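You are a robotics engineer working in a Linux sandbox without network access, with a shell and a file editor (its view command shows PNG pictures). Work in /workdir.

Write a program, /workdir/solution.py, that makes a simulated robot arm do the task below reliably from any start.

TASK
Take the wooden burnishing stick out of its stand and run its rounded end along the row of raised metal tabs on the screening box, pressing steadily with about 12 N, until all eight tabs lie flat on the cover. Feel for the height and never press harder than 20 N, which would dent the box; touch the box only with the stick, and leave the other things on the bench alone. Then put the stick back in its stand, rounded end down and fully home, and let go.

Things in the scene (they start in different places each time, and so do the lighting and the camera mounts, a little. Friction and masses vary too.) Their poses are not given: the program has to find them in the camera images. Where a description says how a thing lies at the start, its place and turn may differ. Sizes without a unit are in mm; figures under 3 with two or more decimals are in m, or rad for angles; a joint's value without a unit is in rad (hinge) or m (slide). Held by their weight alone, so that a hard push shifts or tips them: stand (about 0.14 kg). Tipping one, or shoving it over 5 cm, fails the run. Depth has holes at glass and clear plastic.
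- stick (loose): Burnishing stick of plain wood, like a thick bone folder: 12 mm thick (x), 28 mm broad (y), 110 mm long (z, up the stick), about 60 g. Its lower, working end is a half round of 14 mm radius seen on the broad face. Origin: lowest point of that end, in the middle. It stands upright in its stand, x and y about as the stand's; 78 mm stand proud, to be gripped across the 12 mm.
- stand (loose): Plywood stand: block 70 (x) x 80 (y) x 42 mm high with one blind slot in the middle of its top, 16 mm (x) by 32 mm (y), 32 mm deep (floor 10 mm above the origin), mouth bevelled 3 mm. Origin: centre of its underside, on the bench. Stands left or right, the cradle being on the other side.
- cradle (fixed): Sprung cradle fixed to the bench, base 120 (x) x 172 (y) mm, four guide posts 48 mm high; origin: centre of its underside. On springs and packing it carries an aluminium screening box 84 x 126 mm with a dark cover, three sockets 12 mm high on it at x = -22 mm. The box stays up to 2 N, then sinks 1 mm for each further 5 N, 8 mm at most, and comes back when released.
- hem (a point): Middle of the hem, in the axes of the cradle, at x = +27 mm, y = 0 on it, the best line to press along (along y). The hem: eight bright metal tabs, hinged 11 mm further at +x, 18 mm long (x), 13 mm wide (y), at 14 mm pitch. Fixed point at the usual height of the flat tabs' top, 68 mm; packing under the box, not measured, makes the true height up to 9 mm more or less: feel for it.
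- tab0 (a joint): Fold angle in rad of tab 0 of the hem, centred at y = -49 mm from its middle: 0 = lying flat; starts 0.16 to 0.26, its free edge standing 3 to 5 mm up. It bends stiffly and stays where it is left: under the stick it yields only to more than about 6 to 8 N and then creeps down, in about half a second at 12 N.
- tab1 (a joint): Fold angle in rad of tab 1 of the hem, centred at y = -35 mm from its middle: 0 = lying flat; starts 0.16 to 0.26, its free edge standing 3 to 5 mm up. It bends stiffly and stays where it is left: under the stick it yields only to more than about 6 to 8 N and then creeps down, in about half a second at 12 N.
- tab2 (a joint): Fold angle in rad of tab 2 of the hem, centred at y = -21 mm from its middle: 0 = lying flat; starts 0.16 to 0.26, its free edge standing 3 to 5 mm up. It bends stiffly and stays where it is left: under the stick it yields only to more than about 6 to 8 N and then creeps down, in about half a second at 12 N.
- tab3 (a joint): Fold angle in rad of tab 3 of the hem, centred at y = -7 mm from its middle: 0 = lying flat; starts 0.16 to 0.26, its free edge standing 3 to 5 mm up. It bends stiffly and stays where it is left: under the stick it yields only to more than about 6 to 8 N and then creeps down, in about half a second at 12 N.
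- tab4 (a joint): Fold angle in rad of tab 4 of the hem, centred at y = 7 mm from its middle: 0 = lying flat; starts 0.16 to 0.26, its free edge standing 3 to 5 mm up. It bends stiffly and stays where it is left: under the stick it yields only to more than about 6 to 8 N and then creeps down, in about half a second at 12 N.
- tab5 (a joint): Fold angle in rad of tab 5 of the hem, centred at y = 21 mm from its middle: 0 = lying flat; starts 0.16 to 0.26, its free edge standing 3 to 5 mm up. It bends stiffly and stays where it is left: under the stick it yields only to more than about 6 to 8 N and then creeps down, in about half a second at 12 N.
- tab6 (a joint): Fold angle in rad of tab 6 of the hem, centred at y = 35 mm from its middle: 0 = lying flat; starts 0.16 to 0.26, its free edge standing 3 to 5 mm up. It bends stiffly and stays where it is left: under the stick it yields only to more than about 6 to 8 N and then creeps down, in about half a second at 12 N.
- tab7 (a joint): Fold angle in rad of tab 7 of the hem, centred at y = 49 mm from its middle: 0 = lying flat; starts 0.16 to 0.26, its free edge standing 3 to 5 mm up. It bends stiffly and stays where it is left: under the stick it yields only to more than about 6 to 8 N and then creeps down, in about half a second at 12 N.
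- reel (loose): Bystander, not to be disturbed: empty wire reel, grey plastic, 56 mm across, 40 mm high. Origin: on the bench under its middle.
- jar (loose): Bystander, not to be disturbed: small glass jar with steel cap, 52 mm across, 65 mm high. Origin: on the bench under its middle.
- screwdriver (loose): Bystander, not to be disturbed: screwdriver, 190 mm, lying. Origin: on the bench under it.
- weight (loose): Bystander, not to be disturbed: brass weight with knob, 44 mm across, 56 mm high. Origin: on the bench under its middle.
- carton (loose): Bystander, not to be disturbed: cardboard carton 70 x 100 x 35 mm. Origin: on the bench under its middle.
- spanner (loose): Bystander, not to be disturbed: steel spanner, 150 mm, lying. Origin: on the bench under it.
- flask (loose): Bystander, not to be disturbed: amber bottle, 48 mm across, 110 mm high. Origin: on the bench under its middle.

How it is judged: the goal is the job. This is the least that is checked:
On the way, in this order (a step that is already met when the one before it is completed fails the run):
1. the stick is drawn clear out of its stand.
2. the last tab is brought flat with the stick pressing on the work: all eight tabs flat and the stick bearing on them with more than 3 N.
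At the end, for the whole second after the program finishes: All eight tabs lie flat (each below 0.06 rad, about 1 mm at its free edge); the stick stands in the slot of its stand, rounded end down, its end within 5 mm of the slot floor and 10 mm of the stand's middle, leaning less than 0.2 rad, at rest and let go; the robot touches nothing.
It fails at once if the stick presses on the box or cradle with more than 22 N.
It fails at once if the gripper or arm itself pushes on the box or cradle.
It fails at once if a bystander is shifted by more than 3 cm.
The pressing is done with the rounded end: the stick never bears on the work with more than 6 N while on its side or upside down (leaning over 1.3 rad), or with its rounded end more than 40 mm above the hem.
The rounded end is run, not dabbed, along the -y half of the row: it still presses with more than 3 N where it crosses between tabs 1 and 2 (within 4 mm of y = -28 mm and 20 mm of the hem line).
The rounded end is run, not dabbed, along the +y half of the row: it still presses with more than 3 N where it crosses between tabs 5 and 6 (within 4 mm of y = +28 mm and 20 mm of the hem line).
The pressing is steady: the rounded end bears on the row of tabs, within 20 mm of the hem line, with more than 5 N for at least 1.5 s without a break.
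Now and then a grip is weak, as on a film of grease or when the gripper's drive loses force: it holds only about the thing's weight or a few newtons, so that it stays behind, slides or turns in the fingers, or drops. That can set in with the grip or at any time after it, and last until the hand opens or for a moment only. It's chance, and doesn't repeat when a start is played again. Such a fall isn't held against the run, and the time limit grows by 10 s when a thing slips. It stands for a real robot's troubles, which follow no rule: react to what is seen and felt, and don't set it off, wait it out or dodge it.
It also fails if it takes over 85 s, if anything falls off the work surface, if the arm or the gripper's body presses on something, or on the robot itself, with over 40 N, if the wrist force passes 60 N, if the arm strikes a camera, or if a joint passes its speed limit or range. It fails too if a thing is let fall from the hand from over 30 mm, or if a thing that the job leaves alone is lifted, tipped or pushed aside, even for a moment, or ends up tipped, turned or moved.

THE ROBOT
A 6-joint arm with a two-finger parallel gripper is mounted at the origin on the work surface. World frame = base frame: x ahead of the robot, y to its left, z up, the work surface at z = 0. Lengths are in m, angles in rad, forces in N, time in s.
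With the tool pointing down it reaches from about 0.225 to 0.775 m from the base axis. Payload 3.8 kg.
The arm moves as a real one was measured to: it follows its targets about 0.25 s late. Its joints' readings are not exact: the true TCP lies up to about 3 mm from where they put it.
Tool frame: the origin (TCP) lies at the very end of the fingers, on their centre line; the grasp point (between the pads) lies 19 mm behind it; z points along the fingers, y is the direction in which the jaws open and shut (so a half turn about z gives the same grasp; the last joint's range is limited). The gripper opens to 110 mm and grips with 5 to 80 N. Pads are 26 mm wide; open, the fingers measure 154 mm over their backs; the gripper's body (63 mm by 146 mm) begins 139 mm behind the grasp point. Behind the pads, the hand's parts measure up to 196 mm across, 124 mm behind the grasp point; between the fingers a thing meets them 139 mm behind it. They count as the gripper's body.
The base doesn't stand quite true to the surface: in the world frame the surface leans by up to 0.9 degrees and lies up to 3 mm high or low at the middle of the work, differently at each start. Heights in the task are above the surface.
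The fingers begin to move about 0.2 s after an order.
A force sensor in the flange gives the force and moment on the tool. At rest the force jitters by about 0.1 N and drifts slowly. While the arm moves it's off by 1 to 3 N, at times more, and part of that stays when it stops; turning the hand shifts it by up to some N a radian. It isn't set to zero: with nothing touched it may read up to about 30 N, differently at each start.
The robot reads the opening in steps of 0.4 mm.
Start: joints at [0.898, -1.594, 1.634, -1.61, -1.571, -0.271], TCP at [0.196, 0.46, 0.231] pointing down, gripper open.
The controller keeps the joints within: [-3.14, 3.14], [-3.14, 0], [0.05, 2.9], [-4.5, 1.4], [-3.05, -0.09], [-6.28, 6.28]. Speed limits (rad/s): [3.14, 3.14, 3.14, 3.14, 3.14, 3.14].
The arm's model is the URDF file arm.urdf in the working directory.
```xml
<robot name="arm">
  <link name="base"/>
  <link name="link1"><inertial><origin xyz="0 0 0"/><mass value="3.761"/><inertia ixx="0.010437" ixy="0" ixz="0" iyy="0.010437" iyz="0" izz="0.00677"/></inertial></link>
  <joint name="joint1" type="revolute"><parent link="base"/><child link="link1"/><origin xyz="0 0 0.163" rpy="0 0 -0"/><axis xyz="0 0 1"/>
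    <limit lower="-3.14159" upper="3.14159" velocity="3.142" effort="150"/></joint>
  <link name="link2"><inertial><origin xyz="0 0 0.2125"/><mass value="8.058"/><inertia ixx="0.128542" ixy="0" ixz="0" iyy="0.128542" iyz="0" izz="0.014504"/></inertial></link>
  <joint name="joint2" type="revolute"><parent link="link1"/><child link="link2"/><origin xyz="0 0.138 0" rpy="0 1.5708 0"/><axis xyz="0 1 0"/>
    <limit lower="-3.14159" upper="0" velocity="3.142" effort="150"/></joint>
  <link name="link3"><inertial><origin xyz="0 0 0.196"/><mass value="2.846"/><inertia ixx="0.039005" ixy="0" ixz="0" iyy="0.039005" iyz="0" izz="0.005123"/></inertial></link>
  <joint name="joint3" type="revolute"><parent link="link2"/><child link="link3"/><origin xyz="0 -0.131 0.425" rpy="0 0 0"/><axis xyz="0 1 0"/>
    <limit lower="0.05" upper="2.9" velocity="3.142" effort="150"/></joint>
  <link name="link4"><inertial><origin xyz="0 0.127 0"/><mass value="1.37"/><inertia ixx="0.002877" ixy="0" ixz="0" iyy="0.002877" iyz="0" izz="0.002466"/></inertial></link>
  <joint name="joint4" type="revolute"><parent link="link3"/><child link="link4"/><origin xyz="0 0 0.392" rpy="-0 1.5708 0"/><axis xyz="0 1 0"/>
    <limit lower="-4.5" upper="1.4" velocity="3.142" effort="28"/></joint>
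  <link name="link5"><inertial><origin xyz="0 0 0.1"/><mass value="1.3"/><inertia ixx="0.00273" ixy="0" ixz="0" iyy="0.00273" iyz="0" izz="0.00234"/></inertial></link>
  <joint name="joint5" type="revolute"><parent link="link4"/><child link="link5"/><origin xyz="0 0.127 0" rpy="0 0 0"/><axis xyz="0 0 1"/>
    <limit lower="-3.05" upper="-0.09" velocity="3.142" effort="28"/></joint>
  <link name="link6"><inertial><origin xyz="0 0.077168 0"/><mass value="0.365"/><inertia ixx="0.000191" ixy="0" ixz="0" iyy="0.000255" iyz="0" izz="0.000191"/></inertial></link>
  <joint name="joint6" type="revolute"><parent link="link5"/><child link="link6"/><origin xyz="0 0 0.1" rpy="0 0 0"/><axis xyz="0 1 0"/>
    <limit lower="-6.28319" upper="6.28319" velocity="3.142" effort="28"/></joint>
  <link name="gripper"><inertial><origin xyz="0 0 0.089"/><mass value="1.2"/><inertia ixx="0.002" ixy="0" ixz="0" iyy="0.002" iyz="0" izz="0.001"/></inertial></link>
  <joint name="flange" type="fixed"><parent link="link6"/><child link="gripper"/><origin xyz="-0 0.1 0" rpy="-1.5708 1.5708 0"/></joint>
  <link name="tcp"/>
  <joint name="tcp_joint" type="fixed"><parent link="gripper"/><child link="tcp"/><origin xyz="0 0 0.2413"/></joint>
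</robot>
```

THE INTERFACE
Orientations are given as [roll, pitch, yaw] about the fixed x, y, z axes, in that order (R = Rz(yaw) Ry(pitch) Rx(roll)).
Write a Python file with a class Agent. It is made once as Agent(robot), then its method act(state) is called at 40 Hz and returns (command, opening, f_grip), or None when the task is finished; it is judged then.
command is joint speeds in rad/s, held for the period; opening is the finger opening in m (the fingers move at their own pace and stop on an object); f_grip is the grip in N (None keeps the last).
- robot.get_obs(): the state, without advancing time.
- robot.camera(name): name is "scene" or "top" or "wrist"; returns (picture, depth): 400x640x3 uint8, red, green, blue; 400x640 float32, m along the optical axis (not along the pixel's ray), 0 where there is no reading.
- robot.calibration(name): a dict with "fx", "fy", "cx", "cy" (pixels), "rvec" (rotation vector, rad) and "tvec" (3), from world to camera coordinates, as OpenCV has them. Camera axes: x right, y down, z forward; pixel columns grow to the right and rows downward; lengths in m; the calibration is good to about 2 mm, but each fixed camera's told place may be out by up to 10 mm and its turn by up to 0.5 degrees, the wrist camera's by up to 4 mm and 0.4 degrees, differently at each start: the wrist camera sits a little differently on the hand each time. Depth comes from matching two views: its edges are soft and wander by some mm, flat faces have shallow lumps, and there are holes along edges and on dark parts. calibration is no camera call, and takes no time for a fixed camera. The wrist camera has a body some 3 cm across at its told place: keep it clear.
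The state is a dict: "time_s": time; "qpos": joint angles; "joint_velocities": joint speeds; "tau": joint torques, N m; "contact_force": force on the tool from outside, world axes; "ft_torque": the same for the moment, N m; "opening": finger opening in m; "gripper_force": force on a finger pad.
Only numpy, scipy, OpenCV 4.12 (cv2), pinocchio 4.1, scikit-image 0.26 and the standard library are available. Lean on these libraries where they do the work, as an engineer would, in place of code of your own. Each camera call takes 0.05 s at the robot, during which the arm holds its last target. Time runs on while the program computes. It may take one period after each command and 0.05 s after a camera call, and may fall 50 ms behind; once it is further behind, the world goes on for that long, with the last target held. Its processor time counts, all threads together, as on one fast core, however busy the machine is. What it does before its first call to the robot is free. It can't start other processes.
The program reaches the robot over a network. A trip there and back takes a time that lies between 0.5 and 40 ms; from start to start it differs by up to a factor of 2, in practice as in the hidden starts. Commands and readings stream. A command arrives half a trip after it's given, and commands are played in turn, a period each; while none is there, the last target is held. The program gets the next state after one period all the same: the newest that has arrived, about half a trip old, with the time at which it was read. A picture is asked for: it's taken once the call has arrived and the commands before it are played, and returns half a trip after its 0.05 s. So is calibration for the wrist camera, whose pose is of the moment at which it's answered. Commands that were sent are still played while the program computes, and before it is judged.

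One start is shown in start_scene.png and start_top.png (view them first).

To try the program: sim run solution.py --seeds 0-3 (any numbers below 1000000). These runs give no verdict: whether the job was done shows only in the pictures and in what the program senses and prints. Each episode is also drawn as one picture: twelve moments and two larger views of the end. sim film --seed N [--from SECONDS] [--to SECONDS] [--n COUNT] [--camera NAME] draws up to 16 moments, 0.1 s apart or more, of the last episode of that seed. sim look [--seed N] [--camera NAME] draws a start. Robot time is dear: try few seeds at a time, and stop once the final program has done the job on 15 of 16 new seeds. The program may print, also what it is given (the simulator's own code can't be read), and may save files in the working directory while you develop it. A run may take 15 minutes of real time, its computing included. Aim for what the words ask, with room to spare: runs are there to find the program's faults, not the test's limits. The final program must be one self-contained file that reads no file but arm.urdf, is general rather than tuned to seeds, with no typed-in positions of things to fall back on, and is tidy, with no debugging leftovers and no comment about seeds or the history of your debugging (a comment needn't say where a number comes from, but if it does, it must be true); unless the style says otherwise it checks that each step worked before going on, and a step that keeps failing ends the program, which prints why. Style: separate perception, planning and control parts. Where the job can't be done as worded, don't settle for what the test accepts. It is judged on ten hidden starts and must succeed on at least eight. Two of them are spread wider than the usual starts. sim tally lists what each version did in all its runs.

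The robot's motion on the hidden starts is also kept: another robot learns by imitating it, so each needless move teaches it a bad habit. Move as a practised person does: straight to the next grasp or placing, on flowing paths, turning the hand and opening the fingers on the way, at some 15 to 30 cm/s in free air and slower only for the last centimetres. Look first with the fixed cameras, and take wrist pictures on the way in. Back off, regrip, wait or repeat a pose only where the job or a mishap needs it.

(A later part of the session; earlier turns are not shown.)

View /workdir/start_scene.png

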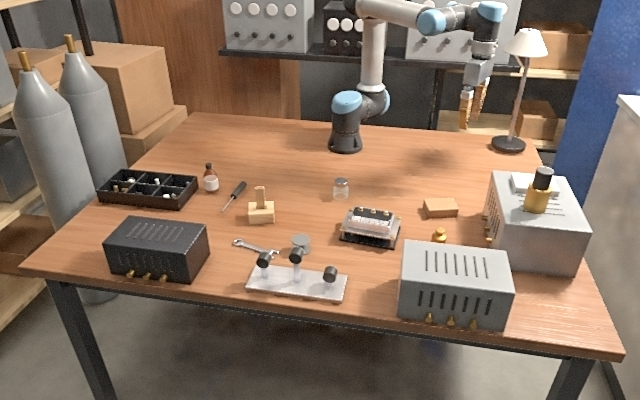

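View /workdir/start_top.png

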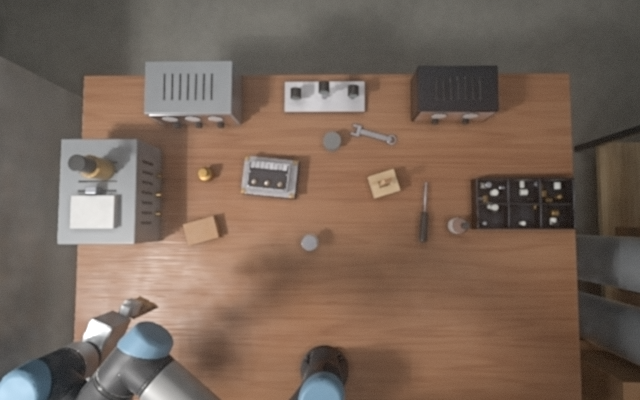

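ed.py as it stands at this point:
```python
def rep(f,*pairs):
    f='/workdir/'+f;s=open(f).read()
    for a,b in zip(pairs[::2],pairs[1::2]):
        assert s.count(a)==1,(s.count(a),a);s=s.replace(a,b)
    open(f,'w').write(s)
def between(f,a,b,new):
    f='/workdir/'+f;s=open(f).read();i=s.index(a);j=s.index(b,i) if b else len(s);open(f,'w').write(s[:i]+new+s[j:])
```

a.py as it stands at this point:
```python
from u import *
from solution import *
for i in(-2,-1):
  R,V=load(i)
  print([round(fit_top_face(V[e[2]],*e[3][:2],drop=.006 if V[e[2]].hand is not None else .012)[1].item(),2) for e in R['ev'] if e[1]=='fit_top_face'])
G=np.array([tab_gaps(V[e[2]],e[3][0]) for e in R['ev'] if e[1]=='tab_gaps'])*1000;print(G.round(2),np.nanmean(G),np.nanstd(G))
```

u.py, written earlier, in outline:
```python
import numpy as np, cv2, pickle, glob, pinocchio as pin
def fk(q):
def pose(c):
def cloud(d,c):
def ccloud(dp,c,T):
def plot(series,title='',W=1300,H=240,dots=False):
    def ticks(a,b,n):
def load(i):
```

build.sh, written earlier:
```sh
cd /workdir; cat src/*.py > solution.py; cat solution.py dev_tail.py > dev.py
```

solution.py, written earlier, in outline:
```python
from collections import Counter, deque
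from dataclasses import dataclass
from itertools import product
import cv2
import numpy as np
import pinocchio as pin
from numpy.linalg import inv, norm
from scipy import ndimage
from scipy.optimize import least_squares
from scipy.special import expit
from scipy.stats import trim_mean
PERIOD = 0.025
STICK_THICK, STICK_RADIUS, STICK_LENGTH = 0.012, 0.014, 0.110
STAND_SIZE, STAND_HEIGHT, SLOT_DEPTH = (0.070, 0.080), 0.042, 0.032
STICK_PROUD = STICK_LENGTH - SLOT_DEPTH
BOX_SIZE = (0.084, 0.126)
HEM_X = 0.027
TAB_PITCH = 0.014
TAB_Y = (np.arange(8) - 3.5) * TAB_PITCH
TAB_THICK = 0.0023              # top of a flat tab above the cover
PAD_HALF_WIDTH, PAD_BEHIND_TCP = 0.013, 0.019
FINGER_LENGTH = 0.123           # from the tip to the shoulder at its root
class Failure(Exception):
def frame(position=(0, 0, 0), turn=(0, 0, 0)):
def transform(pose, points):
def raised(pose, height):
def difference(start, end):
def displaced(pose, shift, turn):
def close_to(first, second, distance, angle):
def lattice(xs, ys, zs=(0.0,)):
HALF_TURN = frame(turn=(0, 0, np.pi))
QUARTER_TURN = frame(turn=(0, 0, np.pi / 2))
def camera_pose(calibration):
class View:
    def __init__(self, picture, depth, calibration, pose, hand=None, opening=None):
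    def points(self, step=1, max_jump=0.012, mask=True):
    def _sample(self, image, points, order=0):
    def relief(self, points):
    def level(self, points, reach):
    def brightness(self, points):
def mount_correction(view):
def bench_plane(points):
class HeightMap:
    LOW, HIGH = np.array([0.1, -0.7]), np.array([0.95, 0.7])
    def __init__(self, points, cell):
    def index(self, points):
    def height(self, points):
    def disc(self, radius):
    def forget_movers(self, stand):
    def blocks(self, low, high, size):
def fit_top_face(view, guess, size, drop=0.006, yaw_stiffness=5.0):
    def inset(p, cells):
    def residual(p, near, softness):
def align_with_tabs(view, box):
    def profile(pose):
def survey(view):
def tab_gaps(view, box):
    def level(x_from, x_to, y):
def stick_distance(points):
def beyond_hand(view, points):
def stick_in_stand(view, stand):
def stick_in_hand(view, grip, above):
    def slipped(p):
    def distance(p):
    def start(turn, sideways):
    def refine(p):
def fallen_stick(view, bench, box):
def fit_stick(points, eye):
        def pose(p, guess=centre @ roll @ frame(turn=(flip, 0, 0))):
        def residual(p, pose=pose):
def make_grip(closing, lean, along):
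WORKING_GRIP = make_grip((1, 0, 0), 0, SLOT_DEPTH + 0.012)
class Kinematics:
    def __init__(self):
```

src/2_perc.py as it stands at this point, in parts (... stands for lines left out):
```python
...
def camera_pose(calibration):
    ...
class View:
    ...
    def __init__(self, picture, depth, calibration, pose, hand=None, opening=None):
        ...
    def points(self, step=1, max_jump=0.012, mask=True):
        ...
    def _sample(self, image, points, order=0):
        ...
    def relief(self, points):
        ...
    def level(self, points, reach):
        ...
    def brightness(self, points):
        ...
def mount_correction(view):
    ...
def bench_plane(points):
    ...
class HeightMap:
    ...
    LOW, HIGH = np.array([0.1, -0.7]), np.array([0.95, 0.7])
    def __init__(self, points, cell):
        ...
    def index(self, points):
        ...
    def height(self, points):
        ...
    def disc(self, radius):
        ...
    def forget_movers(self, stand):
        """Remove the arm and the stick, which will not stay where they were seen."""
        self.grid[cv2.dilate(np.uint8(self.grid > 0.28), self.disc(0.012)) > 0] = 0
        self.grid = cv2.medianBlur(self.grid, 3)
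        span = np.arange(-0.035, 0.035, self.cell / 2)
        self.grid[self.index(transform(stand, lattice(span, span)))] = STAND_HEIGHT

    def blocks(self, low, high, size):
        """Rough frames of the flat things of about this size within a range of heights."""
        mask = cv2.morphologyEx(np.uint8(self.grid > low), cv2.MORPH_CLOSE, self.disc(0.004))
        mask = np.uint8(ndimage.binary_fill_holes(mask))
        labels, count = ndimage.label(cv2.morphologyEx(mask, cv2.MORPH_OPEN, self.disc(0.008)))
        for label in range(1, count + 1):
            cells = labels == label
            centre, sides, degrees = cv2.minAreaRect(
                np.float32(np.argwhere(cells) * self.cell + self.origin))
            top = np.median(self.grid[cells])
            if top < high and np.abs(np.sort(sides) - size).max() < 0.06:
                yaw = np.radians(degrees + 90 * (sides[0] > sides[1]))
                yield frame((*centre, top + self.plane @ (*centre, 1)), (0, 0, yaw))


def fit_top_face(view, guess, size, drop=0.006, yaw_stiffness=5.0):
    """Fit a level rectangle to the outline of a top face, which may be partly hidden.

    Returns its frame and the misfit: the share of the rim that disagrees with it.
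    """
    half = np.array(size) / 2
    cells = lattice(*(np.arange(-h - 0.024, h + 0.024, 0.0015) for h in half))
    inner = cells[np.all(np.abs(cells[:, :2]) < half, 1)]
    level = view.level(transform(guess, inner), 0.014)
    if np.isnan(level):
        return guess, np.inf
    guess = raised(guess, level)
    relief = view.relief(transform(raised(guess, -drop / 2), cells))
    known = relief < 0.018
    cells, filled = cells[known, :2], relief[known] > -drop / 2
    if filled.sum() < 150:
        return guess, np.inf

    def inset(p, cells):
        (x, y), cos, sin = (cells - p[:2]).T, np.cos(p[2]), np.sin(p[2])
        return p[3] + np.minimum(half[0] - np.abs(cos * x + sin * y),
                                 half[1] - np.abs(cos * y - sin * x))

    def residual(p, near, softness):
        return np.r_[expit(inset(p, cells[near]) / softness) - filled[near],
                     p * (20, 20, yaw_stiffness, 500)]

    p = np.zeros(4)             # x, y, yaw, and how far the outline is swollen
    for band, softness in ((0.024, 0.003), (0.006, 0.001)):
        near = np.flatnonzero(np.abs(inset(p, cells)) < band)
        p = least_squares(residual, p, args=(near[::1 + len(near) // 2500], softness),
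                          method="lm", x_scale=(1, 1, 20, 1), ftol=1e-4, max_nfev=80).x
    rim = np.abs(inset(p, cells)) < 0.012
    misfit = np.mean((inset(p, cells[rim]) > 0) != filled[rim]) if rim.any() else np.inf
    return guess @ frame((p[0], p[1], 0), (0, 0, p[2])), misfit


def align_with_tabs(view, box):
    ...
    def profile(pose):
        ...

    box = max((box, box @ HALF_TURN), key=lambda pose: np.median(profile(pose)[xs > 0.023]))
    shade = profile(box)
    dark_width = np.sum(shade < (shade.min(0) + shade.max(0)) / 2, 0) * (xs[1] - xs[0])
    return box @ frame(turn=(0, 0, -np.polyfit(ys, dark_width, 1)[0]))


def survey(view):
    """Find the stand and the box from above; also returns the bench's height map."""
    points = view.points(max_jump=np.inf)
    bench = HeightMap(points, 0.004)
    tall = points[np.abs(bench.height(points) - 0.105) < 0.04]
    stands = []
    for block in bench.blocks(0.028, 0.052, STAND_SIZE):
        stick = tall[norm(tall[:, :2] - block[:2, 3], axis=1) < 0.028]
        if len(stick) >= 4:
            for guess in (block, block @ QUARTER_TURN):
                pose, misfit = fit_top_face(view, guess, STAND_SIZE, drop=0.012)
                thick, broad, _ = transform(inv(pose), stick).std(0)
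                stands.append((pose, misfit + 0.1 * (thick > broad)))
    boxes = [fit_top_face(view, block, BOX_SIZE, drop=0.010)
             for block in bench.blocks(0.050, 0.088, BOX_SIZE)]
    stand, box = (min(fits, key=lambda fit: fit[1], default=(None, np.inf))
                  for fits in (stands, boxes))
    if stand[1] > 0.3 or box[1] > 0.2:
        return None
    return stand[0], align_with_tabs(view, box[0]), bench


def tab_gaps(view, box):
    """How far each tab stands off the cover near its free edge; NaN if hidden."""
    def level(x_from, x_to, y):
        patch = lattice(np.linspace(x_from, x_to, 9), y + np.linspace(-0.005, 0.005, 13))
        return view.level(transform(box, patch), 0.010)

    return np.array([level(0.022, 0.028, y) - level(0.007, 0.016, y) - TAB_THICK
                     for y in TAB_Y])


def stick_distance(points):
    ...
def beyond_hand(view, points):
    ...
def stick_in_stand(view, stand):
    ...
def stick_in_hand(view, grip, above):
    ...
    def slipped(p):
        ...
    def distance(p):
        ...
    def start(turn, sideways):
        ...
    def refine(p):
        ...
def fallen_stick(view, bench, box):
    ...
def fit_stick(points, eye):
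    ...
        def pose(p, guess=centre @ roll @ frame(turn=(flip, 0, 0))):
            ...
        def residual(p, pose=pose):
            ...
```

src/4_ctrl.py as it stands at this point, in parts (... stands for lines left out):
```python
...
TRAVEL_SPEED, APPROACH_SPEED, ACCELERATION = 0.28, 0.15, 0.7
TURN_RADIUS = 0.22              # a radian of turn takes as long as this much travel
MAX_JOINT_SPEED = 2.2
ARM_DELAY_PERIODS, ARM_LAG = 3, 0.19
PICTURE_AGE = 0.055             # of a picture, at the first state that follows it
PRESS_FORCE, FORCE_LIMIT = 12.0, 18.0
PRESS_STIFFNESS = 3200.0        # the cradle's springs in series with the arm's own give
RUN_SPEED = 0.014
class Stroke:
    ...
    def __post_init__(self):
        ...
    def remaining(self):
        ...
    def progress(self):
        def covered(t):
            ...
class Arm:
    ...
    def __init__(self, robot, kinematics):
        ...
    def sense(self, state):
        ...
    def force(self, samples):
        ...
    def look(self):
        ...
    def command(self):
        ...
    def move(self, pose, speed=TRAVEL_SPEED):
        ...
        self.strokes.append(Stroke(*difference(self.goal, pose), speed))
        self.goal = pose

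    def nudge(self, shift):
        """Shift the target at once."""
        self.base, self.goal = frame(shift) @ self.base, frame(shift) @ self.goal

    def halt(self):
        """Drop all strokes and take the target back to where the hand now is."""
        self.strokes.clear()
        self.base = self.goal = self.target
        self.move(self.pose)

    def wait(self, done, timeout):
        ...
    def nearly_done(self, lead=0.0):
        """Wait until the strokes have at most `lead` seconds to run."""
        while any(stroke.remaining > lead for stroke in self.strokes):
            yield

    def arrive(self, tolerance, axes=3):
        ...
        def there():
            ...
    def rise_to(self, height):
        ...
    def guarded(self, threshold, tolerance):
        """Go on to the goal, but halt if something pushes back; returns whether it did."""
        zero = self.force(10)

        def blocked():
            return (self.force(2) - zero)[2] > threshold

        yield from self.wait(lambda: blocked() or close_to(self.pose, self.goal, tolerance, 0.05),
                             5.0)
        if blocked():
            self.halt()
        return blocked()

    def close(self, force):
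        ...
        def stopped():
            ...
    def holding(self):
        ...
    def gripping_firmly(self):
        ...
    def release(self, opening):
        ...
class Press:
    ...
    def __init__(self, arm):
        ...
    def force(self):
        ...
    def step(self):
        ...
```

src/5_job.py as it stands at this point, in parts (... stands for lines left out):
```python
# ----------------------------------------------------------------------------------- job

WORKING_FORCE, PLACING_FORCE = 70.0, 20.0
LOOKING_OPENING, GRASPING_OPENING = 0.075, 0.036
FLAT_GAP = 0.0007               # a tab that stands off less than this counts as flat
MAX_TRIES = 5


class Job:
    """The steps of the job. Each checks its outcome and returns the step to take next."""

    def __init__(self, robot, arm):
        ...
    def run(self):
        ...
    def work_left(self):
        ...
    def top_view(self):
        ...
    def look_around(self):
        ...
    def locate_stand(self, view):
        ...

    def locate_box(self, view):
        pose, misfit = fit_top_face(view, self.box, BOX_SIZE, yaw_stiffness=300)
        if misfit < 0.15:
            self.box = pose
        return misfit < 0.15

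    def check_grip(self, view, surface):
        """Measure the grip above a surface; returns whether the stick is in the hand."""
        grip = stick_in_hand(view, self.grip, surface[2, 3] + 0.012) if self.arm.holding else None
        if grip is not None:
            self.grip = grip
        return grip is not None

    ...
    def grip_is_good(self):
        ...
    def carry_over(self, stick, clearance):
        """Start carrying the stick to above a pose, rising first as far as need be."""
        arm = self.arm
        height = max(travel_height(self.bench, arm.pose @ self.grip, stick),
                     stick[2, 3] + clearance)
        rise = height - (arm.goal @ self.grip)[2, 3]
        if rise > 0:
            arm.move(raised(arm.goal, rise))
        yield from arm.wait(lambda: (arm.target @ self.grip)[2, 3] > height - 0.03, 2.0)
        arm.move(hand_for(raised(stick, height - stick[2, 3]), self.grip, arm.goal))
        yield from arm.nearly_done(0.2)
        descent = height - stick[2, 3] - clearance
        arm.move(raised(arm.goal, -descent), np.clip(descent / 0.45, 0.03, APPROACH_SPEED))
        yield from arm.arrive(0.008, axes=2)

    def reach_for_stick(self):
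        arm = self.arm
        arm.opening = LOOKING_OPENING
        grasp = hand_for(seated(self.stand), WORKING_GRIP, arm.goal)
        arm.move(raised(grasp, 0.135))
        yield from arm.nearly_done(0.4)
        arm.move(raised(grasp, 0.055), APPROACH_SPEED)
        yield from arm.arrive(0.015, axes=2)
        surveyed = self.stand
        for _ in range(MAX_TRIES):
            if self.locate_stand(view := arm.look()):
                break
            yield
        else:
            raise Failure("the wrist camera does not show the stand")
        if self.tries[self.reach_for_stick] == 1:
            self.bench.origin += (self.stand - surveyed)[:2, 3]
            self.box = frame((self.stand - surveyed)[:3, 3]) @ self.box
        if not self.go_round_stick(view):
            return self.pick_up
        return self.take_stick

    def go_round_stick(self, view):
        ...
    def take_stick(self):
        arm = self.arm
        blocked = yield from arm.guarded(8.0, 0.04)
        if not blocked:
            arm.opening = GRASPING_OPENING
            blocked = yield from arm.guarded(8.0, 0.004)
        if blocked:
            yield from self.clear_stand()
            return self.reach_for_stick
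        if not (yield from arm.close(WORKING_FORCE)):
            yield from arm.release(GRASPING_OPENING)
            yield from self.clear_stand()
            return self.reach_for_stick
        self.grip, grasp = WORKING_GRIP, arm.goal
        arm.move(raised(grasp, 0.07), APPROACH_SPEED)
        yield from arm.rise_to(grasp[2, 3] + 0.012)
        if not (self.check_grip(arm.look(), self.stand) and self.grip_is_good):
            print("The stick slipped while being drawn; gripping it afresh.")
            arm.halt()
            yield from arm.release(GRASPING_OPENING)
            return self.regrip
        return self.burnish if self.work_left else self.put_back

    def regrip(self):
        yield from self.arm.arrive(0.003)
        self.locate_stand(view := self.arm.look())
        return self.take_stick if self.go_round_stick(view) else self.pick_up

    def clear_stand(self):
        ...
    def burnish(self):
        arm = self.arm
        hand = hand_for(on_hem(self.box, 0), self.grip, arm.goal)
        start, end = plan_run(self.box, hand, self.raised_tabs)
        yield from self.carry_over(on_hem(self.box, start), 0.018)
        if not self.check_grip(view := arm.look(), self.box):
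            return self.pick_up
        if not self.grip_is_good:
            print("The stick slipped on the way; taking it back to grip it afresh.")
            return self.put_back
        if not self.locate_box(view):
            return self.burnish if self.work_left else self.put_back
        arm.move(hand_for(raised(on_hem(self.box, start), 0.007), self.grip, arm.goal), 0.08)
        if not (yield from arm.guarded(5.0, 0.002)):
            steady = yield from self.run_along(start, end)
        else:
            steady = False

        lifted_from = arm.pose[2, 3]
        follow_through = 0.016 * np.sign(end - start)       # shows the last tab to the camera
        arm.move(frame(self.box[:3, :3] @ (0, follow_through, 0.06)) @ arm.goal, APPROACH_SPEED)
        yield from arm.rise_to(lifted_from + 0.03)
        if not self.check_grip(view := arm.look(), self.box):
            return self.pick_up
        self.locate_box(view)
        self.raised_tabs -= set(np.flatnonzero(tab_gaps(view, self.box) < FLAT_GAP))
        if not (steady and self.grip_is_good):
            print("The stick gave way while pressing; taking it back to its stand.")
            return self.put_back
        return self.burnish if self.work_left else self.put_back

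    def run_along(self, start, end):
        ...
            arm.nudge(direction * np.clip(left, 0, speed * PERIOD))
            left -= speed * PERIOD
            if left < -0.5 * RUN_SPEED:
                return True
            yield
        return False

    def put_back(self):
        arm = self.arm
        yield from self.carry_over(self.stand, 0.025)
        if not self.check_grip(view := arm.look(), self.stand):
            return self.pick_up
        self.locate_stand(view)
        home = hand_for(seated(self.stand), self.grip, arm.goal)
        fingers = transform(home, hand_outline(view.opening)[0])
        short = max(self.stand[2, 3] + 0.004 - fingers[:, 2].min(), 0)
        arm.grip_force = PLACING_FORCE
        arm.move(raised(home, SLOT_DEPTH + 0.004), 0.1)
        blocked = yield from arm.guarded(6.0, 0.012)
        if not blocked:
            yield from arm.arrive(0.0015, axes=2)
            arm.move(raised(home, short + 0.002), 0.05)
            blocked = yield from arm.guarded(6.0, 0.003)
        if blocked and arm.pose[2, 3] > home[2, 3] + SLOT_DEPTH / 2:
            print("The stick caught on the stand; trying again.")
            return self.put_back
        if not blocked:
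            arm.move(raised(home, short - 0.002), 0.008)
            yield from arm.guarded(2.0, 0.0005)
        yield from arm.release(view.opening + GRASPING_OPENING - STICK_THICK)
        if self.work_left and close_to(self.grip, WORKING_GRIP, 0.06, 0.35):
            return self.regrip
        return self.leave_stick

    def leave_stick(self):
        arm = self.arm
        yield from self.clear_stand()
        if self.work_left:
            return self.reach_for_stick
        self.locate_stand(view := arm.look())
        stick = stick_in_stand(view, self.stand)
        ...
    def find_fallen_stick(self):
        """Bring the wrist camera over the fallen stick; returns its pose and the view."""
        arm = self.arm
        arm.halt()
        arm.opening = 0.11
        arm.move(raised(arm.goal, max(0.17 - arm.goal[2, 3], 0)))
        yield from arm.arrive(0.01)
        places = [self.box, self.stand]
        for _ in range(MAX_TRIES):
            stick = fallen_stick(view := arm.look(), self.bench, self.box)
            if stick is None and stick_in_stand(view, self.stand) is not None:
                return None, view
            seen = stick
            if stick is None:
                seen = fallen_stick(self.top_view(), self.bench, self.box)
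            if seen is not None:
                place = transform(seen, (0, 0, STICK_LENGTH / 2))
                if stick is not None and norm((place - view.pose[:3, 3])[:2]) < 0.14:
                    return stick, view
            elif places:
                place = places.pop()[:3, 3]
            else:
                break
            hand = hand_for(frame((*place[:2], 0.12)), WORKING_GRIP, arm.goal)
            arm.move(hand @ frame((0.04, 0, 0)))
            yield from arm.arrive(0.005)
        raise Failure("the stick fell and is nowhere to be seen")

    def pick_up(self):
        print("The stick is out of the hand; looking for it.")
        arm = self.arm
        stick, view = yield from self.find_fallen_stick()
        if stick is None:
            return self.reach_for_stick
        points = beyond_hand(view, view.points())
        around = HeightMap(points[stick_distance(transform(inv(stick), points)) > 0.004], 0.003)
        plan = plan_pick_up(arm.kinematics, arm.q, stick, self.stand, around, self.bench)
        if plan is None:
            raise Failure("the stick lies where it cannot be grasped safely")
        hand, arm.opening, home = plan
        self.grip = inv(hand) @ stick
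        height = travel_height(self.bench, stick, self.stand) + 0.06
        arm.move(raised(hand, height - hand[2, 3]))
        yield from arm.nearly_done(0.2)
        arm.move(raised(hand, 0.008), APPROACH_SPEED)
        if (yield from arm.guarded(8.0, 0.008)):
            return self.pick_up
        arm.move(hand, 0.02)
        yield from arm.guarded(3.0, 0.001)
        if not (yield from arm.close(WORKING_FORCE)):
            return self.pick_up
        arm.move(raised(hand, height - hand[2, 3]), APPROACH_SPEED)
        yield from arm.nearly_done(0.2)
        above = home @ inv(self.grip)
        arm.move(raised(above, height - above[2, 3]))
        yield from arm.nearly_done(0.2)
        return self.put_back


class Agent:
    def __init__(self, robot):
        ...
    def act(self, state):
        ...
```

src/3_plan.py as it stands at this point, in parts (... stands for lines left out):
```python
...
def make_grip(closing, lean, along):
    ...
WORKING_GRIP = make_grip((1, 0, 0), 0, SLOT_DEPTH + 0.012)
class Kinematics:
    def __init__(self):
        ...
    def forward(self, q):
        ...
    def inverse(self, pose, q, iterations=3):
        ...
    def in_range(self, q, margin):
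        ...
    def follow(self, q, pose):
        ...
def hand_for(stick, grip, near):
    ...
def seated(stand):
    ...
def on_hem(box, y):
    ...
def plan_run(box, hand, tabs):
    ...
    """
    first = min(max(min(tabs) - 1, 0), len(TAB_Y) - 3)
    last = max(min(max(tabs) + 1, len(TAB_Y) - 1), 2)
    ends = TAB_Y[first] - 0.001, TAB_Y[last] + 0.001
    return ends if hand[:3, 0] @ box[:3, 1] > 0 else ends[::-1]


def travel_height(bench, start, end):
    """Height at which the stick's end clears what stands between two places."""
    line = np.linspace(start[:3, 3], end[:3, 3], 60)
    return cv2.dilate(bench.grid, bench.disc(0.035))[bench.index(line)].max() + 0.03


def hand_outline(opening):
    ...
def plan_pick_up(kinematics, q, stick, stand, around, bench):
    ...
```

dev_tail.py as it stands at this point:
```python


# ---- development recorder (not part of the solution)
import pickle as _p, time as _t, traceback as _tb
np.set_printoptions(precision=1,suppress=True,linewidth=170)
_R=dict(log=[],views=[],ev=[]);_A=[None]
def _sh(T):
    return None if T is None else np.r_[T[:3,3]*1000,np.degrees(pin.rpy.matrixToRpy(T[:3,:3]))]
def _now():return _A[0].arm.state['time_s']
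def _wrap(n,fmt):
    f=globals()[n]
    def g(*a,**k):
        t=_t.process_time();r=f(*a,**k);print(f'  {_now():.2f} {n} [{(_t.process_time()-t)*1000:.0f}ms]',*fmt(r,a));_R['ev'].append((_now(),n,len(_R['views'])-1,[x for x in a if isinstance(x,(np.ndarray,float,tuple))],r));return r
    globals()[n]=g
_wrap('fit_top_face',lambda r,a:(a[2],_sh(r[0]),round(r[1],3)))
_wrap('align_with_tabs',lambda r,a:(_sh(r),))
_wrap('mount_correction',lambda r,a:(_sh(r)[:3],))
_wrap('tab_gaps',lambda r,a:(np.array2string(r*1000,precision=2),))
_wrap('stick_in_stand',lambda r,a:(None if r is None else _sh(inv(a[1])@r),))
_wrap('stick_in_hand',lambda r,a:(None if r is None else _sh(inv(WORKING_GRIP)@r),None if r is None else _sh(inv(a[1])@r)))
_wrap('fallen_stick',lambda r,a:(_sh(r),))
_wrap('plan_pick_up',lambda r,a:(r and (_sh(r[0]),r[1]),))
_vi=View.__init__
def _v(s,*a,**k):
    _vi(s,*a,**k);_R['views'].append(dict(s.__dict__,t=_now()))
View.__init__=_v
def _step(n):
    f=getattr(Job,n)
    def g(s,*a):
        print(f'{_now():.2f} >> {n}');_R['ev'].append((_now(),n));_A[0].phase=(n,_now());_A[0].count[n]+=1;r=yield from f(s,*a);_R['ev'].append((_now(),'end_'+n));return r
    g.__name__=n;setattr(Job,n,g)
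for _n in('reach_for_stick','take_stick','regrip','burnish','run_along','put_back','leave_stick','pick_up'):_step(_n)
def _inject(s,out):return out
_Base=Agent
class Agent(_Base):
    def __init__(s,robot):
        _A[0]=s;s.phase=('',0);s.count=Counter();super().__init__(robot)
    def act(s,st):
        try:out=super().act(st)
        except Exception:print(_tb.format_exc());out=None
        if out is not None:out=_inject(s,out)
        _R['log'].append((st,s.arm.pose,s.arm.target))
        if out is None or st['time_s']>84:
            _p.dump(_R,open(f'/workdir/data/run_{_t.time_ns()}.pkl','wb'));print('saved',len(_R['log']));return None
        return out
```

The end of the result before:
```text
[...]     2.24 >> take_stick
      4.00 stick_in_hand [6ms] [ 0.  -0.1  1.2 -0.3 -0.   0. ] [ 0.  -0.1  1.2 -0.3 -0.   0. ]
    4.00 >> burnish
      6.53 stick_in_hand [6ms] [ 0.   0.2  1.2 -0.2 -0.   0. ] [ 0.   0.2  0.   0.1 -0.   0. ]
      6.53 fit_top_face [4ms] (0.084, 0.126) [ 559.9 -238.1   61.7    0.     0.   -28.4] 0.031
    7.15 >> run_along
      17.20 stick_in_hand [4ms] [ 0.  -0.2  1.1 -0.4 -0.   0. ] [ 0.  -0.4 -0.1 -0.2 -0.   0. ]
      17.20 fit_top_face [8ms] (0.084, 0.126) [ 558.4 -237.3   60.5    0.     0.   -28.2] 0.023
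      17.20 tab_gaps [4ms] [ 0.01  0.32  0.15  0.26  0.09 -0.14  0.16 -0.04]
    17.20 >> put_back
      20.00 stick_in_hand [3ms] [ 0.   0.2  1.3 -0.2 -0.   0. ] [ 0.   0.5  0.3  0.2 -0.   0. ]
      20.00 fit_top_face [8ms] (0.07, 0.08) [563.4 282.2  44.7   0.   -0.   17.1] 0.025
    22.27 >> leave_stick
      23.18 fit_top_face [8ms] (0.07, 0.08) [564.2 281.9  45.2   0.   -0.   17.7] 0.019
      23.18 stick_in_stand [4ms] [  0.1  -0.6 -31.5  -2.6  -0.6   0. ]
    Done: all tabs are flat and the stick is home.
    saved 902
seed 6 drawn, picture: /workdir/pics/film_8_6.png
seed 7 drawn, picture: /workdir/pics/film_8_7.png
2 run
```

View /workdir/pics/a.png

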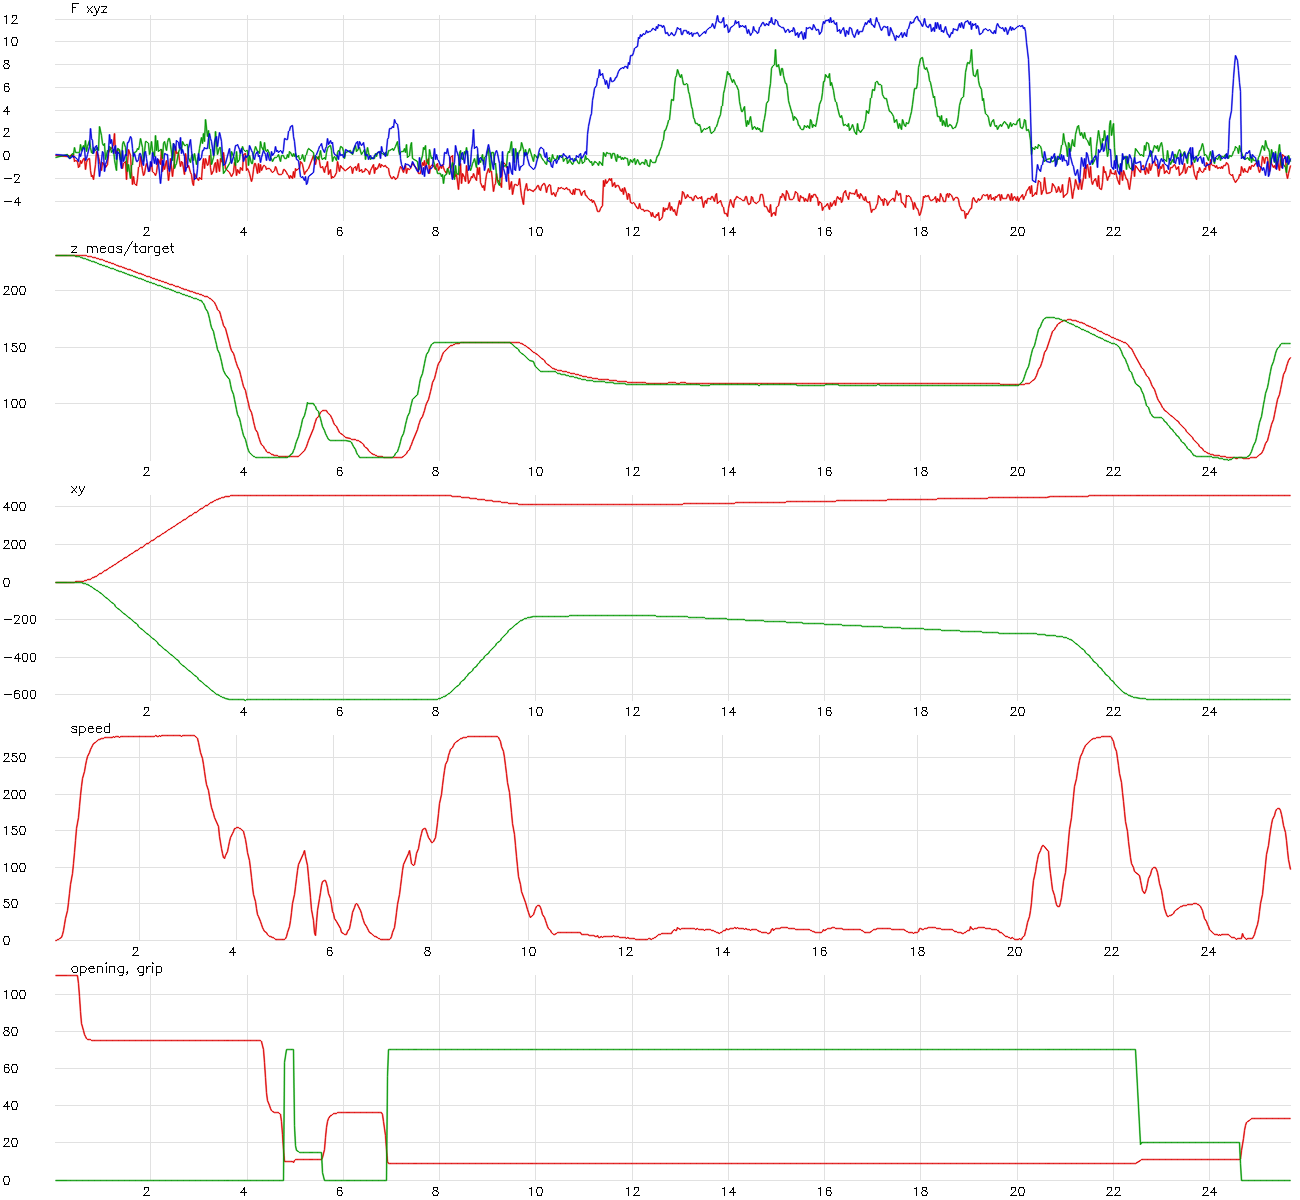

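```bash
cd /workdir; sim tally; python - <<'E'
from ed import *
between('src/2_perc.py','    def blocks(self','def fit_top_face','''    def regions(self, mask):
        """For each connected part of a mask: its frame on the bench, size and height."""
        labels, _ = ndimage.label(mask)
        for cells in ndimage.value_indices(labels, ignore_value=0).values():
            centre, sides, degrees = cv2.minAreaRect(
                np.float32(np.column_stack(cells) * self.cell + self.origin))
            yaw = np.radians(degrees + 90 * (sides[0] > sides[1]))
            yield (frame((*centre, self.plane @ (*centre, 1)), (0, 0, yaw)),
                   np.sort(sides), np.median(self.grid[cells]))


''')
between('src/2_perc.py','def survey(','def tab_gaps','''def stand_candidates(view, bench):
    """Fits round each small, tall thing that rises from a top as high as the stand's."""
    angles = np.linspace(0, 2 * np.pi, 48, endpoint=False)
    ring = np.c_[0.026 * np.cos(angles), 0.026 * np.sin(angles), np.full(48, STAND_HEIGHT)]
    for foot, size, _ in bench.regions(bench.grid > 0.075):
        if size[1] < 0.045 and np.mean(np.abs(view.relief(transform(foot, ring))) < 0.009) > 0.5:
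            for yaw in np.arange(4) * np.pi / 4:
                guess = foot @ frame((0, 0, STAND_HEIGHT), (0, 0, yaw))
                yield fit_top_face(view, guess, STAND_SIZE, drop=0.012)


def box_candidates(view, bench):
    """Fits to each flat thing of about the box's size and height."""
    mask = cv2.morphologyEx(np.uint8(bench.grid > 0.05), cv2.MORPH_CLOSE, bench.disc(0.004))
    mask = cv2.morphologyEx(np.uint8(ndimage.binary_fill_holes(mask)), cv2.MORPH_OPEN,
                            bench.disc(0.028))
    for foot, size, height in bench.regions(mask):
        if height < 0.088 and np.abs(size - BOX_SIZE).max() < 0.05:
            yield fit_top_face(view, raised(foot, height), BOX_SIZE, drop=0.010)


def survey(view):
    """The stand, the box and the bench's height map from above; None if not all found."""
    bench = HeightMap(view.points(max_jump=np.inf), 0.004)
    (stand, stand_misfit), (box, box_misfit) = (
        min(candidates(view, bench), key=lambda fit: fit[1], default=(None, np.inf))
        for candidates in (stand_candidates, box_candidates))
    if max(stand_misfit, box_misfit) > 0.18:
        return None
    return stand, align_with_tabs(view, box), bench


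''')
between('src/4_ctrl.py','    def halt(self)','    def wait(','''    def stop(self):
        """Drop all strokes; the hand still runs on to the present target."""
        self.strokes.clear()
        self.base = self.goal = self.target

    @property
    def time_to_go(self):
        return max((stroke.remaining for stroke in self.strokes), default=0.0)

''')
rep('src/4_ctrl.py','while any(stroke.remaining > lead for stroke in self.strokes):','while self.time_to_go > lead:','''            self.halt()
''','''            self.stop()
            self.move(self.pose)
''')
between('src/5_job.py','    def check_grip','    def reach_for_stick','''    def check_grip(self, view, surface_height):
        """Measure the grip above a surface; returns whether the stick is in the hand."""
        grip = stick_in_hand(view, self.grip, surface_height + 0.012) if self.arm.holding else None
        if grip is not None:
            self.grip = grip
        return grip is not None

    @property
    def grip_is_good(self):
        return self.arm.gripping_firmly and close_to(inv(self.grip), inv(WORKING_GRIP), 0.006, 0.2)

    def mishap(self, view, surface_height, for_work):
        """The step that a dropped or slipped stick calls for; None if all is well."""
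        if not self.check_grip(view, surface_height):
            return self.pick_up
        if for_work and not self.grip_is_good:
            print("The grip has given way; taking the stick back to its stand.")
            self.arm.stop()
            return self.put_back
        return None

    def carry_over(self, stick, clearance, for_work):
        """Carry the stick to above a pose; returns the step that a mishap calls for.

        The grip is looked at on the way in, and again and again if it feels weak.
        """
        arm = self.arm
        obstacles = max(highest_between(self.bench, arm.pose @ self.grip, stick), stick[2, 3])
        above = raised(stick, obstacles + TRAVEL_CLEARANCE - stick[2, 3])
        arm.move(raised(arm.goal, max(above[2, 3] - (arm.goal @ self.grip)[2, 3], 0)))
        yield from arm.wait(lambda: (arm.target @ self.grip)[2, 3] > obstacles, 2.0)
        arm.move(hand_for(above, self.grip, arm.goal))
        while arm.time_to_go > 0.5:
            yield from arm.wait(lambda: arm.time_to_go < 0.45 or not arm.gripping_firmly, 5.0)
            if step := self.mishap(arm.look(), obstacles, for_work):
                return step
            if not close_to(hand := hand_for(above, self.grip, arm.goal), arm.goal, 0.004, 0.1):
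                arm.move(hand)
            yield from arm.wait(lambda: arm.time_to_go < 0.45, 0.25)
        yield from arm.nearly_done(0.2)
        descent = above[2, 3] - stick[2, 3] - clearance
        arm.move(raised(arm.goal, -descent), np.clip(descent / 0.45, 0.03, APPROACH_SPEED))
        yield from arm.arrive(0.008, axes=2)
        return None

''')
between('src/5_job.py','        yield from arm.rise_to(grasp[2, 3] + 0.012)','    def regrip','''        yield from arm.wait(
            lambda: arm.pose[2, 3] > grasp[2, 3] + 0.012 or not arm.gripping_firmly, 2.0)
        if (arm.gripping_firmly and self.check_grip(arm.look(), self.stand[2, 3])
                and self.grip_is_good):
            return self.burnish if self.work_left else self.put_back
        print("The grip is too weak to draw the stick; gripping it afresh.")
        arm.stop()
        yield from arm.arrive(0.003)
        return self.seat_stick

''')
between('src/5_job.py','        yield from self.carry_over(on_hem','        if not self.locate_box(view):','''        if step := (yield from self.carry_over(on_hem(self.box, start), 0.018, for_work=True)):
            return step
        if step := self.mishap(view := arm.look(), self.box[2, 3], for_work=True):
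            return step
''')
between('src/5_job.py','    def put_back','        if self.work_left and close_to','''    def put_back(self):
        return (yield from self.carry_over(self.stand, 0.025, for_work=False)) or self.seat_stick

    def seat_stick(self):
        """Lower the stick into the slot with a light grip, feel for the floor and let go."""
        arm = self.arm
        if step := self.mishap(view := arm.look(), self.stand[2, 3], for_work=False):
            return step
        self.locate_stand(view)
        home = hand_for(seated(self.stand), self.grip, arm.goal)
        fingers = transform(home, hand_outline(view.opening)[0])
        short = max(self.stand[2, 3] + 0.004 - fingers[:, 2].min(), 0)
        arm.grip_force = PLACING_FORCE
        blocked = False
        if (arm.pose @ self.grip)[2, 3] > self.stand[2, 3]:
            arm.move(raised(home, SLOT_DEPTH + 0.004), 0.1)
            blocked = yield from arm.guarded(6.0, 0.012)
            yield from arm.arrive(0.0015, axes=2)
        if not blocked:
            arm.move(raised(home, short + 0.002), 0.05)
            blocked = yield from arm.guarded(6.0, 0.003)
        if blocked and arm.pose[2, 3] > home[2, 3] + SLOT_DEPTH / 2:
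            print("The stick caught on the stand; trying again.")
            return self.put_back
        if not blocked:
            arm.move(raised(home, short - 0.0012), 0.008)
            yield from arm.guarded(2.0, 0.0007)
        yield from arm.release(view.opening + GRASPING_OPENING - STICK_THICK)
''')
rep('src/5_job.py','view := arm.look(), self.box):','view := arm.look(), self.box[2, 3]):','arm.halt()','arm.stop()',
'travel_height(self.bench, stick, self.stand) + 0.06','highest_between(self.bench, stick, self.stand) + 0.09','MAX_TRIES = 5','TRAVEL_CLEARANCE = 0.03\nMAX_TRIES = 5')
rep('src/3_plan.py','def travel_height','def highest_between',"Height at which the stick's end clears what stands between two places.","Height of the tallest thing near the line between two places.",".max() + 0.03",".max()")
rep('dev_tail.py',"'put_back',","'put_back','seat_stick',")
E
sh build.sh; cat > sv.py <<'E'
from u import *
from solution import *
import time
def chk(v,ref=''):
    t=time.time();r=survey(v);t=time.time()-t;b=r[2]
    print(round(t,2),[(sh(p)[[0,1,5]].round().tolist(),round(float(m),2)) for p,m in stand_candidates(v,b)],[(round(float(m),2)) for p,m in box_candidates(v,b)],sh(r[1])[[0,1,2,5]])
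for f in sorted(glob.glob('data/start*')):
    im,d,c=pickle.load(open(f,'rb'))['top'];chk(View(im,d,c,camera_pose(c)))
for f in sorted(glob.glob('data/probe*')):
    d=pickle.load(open(f,'rb'));p=d['pics'][2];c=d['info']['ct'];chk(View(p['im'],p['d'],c,camera_pose(c)))
for i in range(len(glob.glob('data/run*'))):chk(load(i)[1][0])
E
python sv.py
cat > inj.sh <<'E'
# usage: inj.sh phase t0 t1 opening force seed
cd /workdir; sh build.sh; cp dev.py fault.py; cat >> fault.py <<X
def _inject(s,out):
    if s.phase[0]=='$1' and s.count['$1']==1 and $2<_now()-s.phase[1]<$3: return out[0],$4,$5
    return out
X
sim run fault.py --seeds $6 | grep -v 'fit_top_face\|align_with'
E
sh inj.sh burnish 0.9 1.3 0.03 70 8
```

```text
version 1, grab.py: 2 runs, on seeds 0-1; peak wrist force 0 N, highest fall 0 mm, largest shift of a thing to be left alone 0 mm
version 2, probe.py: 2 runs, on seeds 2-3; peak wrist force 2 N, highest fall 0 mm, largest shift of a thing to be left alone 0 mm
version 3, dev.py: 1 runs, on seeds 4; peak wrist force 9 N, highest fall 0 mm, largest shift of a thing to be left alone 0 mm
version 4, dev.py: 1 runs, on seeds 5; peak wrist force 15 N, highest fall 0 mm, largest shift of a thing to be left alone 0 mm
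version 5, dev.py: 2 runs, on seeds 6-7; peak wrist force 15 N, highest fall 18 mm, largest shift of a thing to be left alone 0 mm
The program as it stands hasn't run.
0.13 [([485.0, -44.0, -169.0], 0.05), ([485.0, -44.0, -169.0], 0.05), ([486.0, -45.0, -82.0], 0.15), ([485.0, -44.0, -77.0], 0.16)] [0.07] [509.  235.   65.7 -34.5]
0.17 [([461.0, 287.0, 176.0], 0.08), ([462.0, 285.0, -105.0], 0.23), ([460.0, 274.0, -95.0], 0.15), ([461.0, 287.0, -4.0], 0.08), ([582.0, -205.0, 33.0], 0.08), ([569.0, -202.0, 35.0], 0.07), ([579.0, -197.0, 124.0], 0.07), ([573.0, -196.0, 125.0], 0.07)] [0.05] [ 599.2 -225.1   67.1   32.6]
0.13 [([494.0, 128.0, 161.0], 0.07), ([494.0, 128.0, 161.0], 0.08), ([495.0, 128.0, -120.0], 0.21), ([494.0, 128.0, -20.0], 0.08)] [0.06] [ 566.8 -220.3   71.3   18.3]
0.16 [([610.0, 86.0, -3.0], 0.05), ([620.0, 86.0, 86.0], 0.06), ([614.0, 80.0, 87.0], 0.06), ([612.0, 88.0, 177.0], 0.1), ([617.0, -148.0, 156.0], 0.06), ([617.0, -148.0, 156.0], 0.06), ([617.0, -149.0, -120.0], 0.16), ([618.0, -148.0, -106.0], 0.19)] [0.06] [623.4 117.7  75.1  -4.1]
0.29 [([644.0, -195.0, 117.0], 0.26), ([645.0, -197.0, 163.0], 0.05), ([645.0, -197.0, 163.0], 0.05), ([645.0, -196.0, -113.0], 0.16), ([645.0, -198.0, -100.0], 0.16), ([644.0, -197.0, -18.0], 0.05), ([645.0, -197.0, -18.0], 0.05), ([645.0, -197.0, 66.0], 0.17), ([645.0, -197.0, -17.0], 0.06), ([645.0, -196.0, 66.0], 0.17), ([645.0, -196.0, 67.0], 0.17), ([645.0, -197.0, 163.0], 0.05), ([645.0, -197.0, -18.0], 0.06), ([644.0, -196.0, 69.0], 0.16), ([645.0, -197.0, 80.0], 0.16), ([645.0, -197.0, 162.0], 0.05), ([645.0, -197.0, -17.0], 0.05), ([645.0, -197.0, 66.0], 0.17), ([644.0, -198.0, 79.0], 0.17), ([644.0, -197.0, 162.0], 0.05)] [0.07] [473.8 263.   68.9  -7.1]
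0.15 [([462.0, 290.0, 158.0], 0.08), ([463.0, 288.0, -158.0], 0.26), ([461.0, 288.0, -122.0], 0.18), ([462.0, 290.0, -22.0], 0.08), ([462.0, 290.0, -22.0], 0.08), ([461.0, 288.0, 57.0], 0.19), ([459.0, 281.0, 67.0], 0.15), ([462.0, 290.0, 159.0], 0.08)] [0.06] [ 596.7 -199.2   67.1    9.1]
0.11 [([560.0, 281.0, -164.0], 0.05), ([560.0, 281.0, -164.0], 0.05), ([562.0, 277.0, -78.0], 0.17), ([563.0, 272.0, -74.0], 0.13)] [0.07] [ 559.3 -240.3   56.7  -28.4]
0.13 [([657.0, -167.0, 172.0], 0.05), ([657.0, -168.0, -104.0], 0.19), ([657.0, -167.0, -94.0], 0.19), ([656.0, -167.0, -7.0], 0.06)] [0.07] [597.8 218.4  72.9  20.9]
seed 8: ran (55.02 s, 0.38 s of it while the program computed)
  peaks (forces smoothed over 0.04 s; joint_speed as a share of its limit): {'wrist_N': 14.08, 'joint_speed': 0.38}
  printed:
      0.02 mount_correction [25ms] [-0.4 -0.9  0.7]
    0.02 >> reach_for_stick
      3.55 stick_in_stand [10ms] [ -0.1   0.1 -32.1   0.5   0.4   0. ]
    3.55 >> take_stick
      5.38 stick_in_hand [6ms] [ 0.   1.4 -0.4  0.8 -0.   0. ] [ 0.   1.4 -0.4  0.8 -0.   0. ]
    5.38 >> burnish
      6.53 stick_in_hand [4ms] [ 0.   1.  -5.3  0.5 -0.   0. ] [ 0.  -0.5 -5.  -0.4 -0.   0. ]
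    The grip has given way; taking the stick back to its stand.
    6.53 >> put_back
      6.53 stick_in_hand [7ms] [  0.    0.9 -47.9  -0.1  -0.    0. ] [  0.   -0.5 -42.6  -0.5  -0.    0. ]
      6.93 stick_in_hand [5ms] None None
    6.93 >> pick_up
    The stick is out of the hand; looking for it.
      7.28 fallen_stick [56ms] [549.4 -18.7   3.7 -92.7 -89.3  -2.4]
      7.28 plan_pick_up [32ms] (array([554.4,  36.1,   9.7, 179. , -44.2, -94.4]), 0.048)
    13.35 >> put_back
    13.68 >> seat_stick
      13.68 stick_in_hand [5ms] [  0.   35.3   0.6   0.  -45.9  90. ] [-0.5 -0.  -0.6  0.  -0.1  0. ]
    16.00 >> leave_stick
    16.85 >> reach_for_stick
      18.65 stick_in_stand [7ms] [ -0.3  -2.1 -32.5  -8.3   1.1  -0.1]
    18.65 >> take_stick
      20.45 stick_in_hand [9ms] [  0.   -8.3   0.3 -11.3  -0.    0. ] [  0.   -8.3   0.3 -11.3  -0.    0. ]
    20.45 >> burnish
      22.35 stick_in_hand [6ms] [  0.   -9.    0.4 -11.9  -0.    0. ] [ 0.  -0.8 -0.1 -0.5 -0.   0. ]
    The grip has given way; taking the stick back to its stand.
    22.35 >> put_back
      23.93 stick_in_hand [8ms] [  0.   -9.2   0.6 -12.1  -0.    0. ] [ 0.  -0.2  0.2 -0.2 -0.   0. ]
    24.62 >> seat_stick
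      24.62 stick_in_hand [9ms] [  0.   -8.9   0.5 -11.8  -0.    0. ] [ 0.   0.3 -0.1  0.3 -0.   0. ]
    27.05 >> regrip
      27.05 stick_in_stand [8ms] [  0.1   0.4 -32.    1.7  -0.3  -0. ]
    27.05 >> take_stick
    The grip is too weak to draw the stick; gripping it afresh.
    28.90 >> seat_stick
      28.90 stick_in_hand [11ms] [ 0.  -1.2  0.6 -7.5 -0.   0. ] [ 0.  -1.2  0.6 -7.5 -0.   0. ]
    31.52 >> regrip
      31.52 stick_in_stand [4ms] [  0.    0.4 -32.    1.5  -0.1  -0. ]
    31.52 >> take_stick
    The grip is too weak to draw the stick; gripping it afresh.
    32.76 >> seat_stick
      32.76 stick_in_hand [9ms] [ 0.  -0.1  0.2 -0.5 -0.   0. ] [ 0.  -0.1  0.2 -0.5 -0.   0. ]
    33.73 >> regrip
      33.73 stick_in_stand [8ms] [ -0.1   0.4 -32.1   1.5   0.3   0. ]
    33.73 >> take_stick
      34.67 stick_in_hand [6ms] [ 0.  -0.   0.5 -0.2 -0.   0. ] [ 0.  -0.   0.5 -0.2 -0.   0. ]
    34.67 >> burnish
      36.54 stick_in_hand [3ms] [ 0.   0.4  0.3 -0.2 -0.   0. ] [ 0.   0.4 -0.2  0.1 -0.   0. ]
      37.25 stick_in_hand [4ms] [ 0.   0.6  0.5  0.2 -0.   0. ] [ 0.   0.2  0.2  0.3 -0.   0. ]
    37.90 >> run_along
      48.05 stick_in_hand [4ms] [ 0.   0.7  0.3  0.1 -0.   0. ] [ 0.   0.1 -0.2 -0.1 -0.   0. ]
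      48.05 tab_gaps [4ms] [ 0.02  0.09 -0.36  0.32  0.29 -0.13  0.01 -0.23]
    48.05 >> put_back
      49.51 stick_in_hand [3ms] [ 0.  -0.1  0.5 -0.4 -0.   0. ] [ 0.  -0.8  0.2 -0.6 -0.   0. ]
    50.21 >> seat_stick
      50.21 stick_in_hand [5ms] [ 0.   0.6  0.6  0.1 -0.   0. ] [ 0.   0.6  0.1  0.5 -0.   0. ]
    52.58 >> leave_stick
      53.48 stick_in_stand [8ms] [  0.   -1.5 -32.1  -5.9  -0.    0. ]
    Done: all tabs are flat and the stick is home.
    saved 2054
seed 8 drawn, picture: /workdir/pics/film_9_8.png
1 run
```

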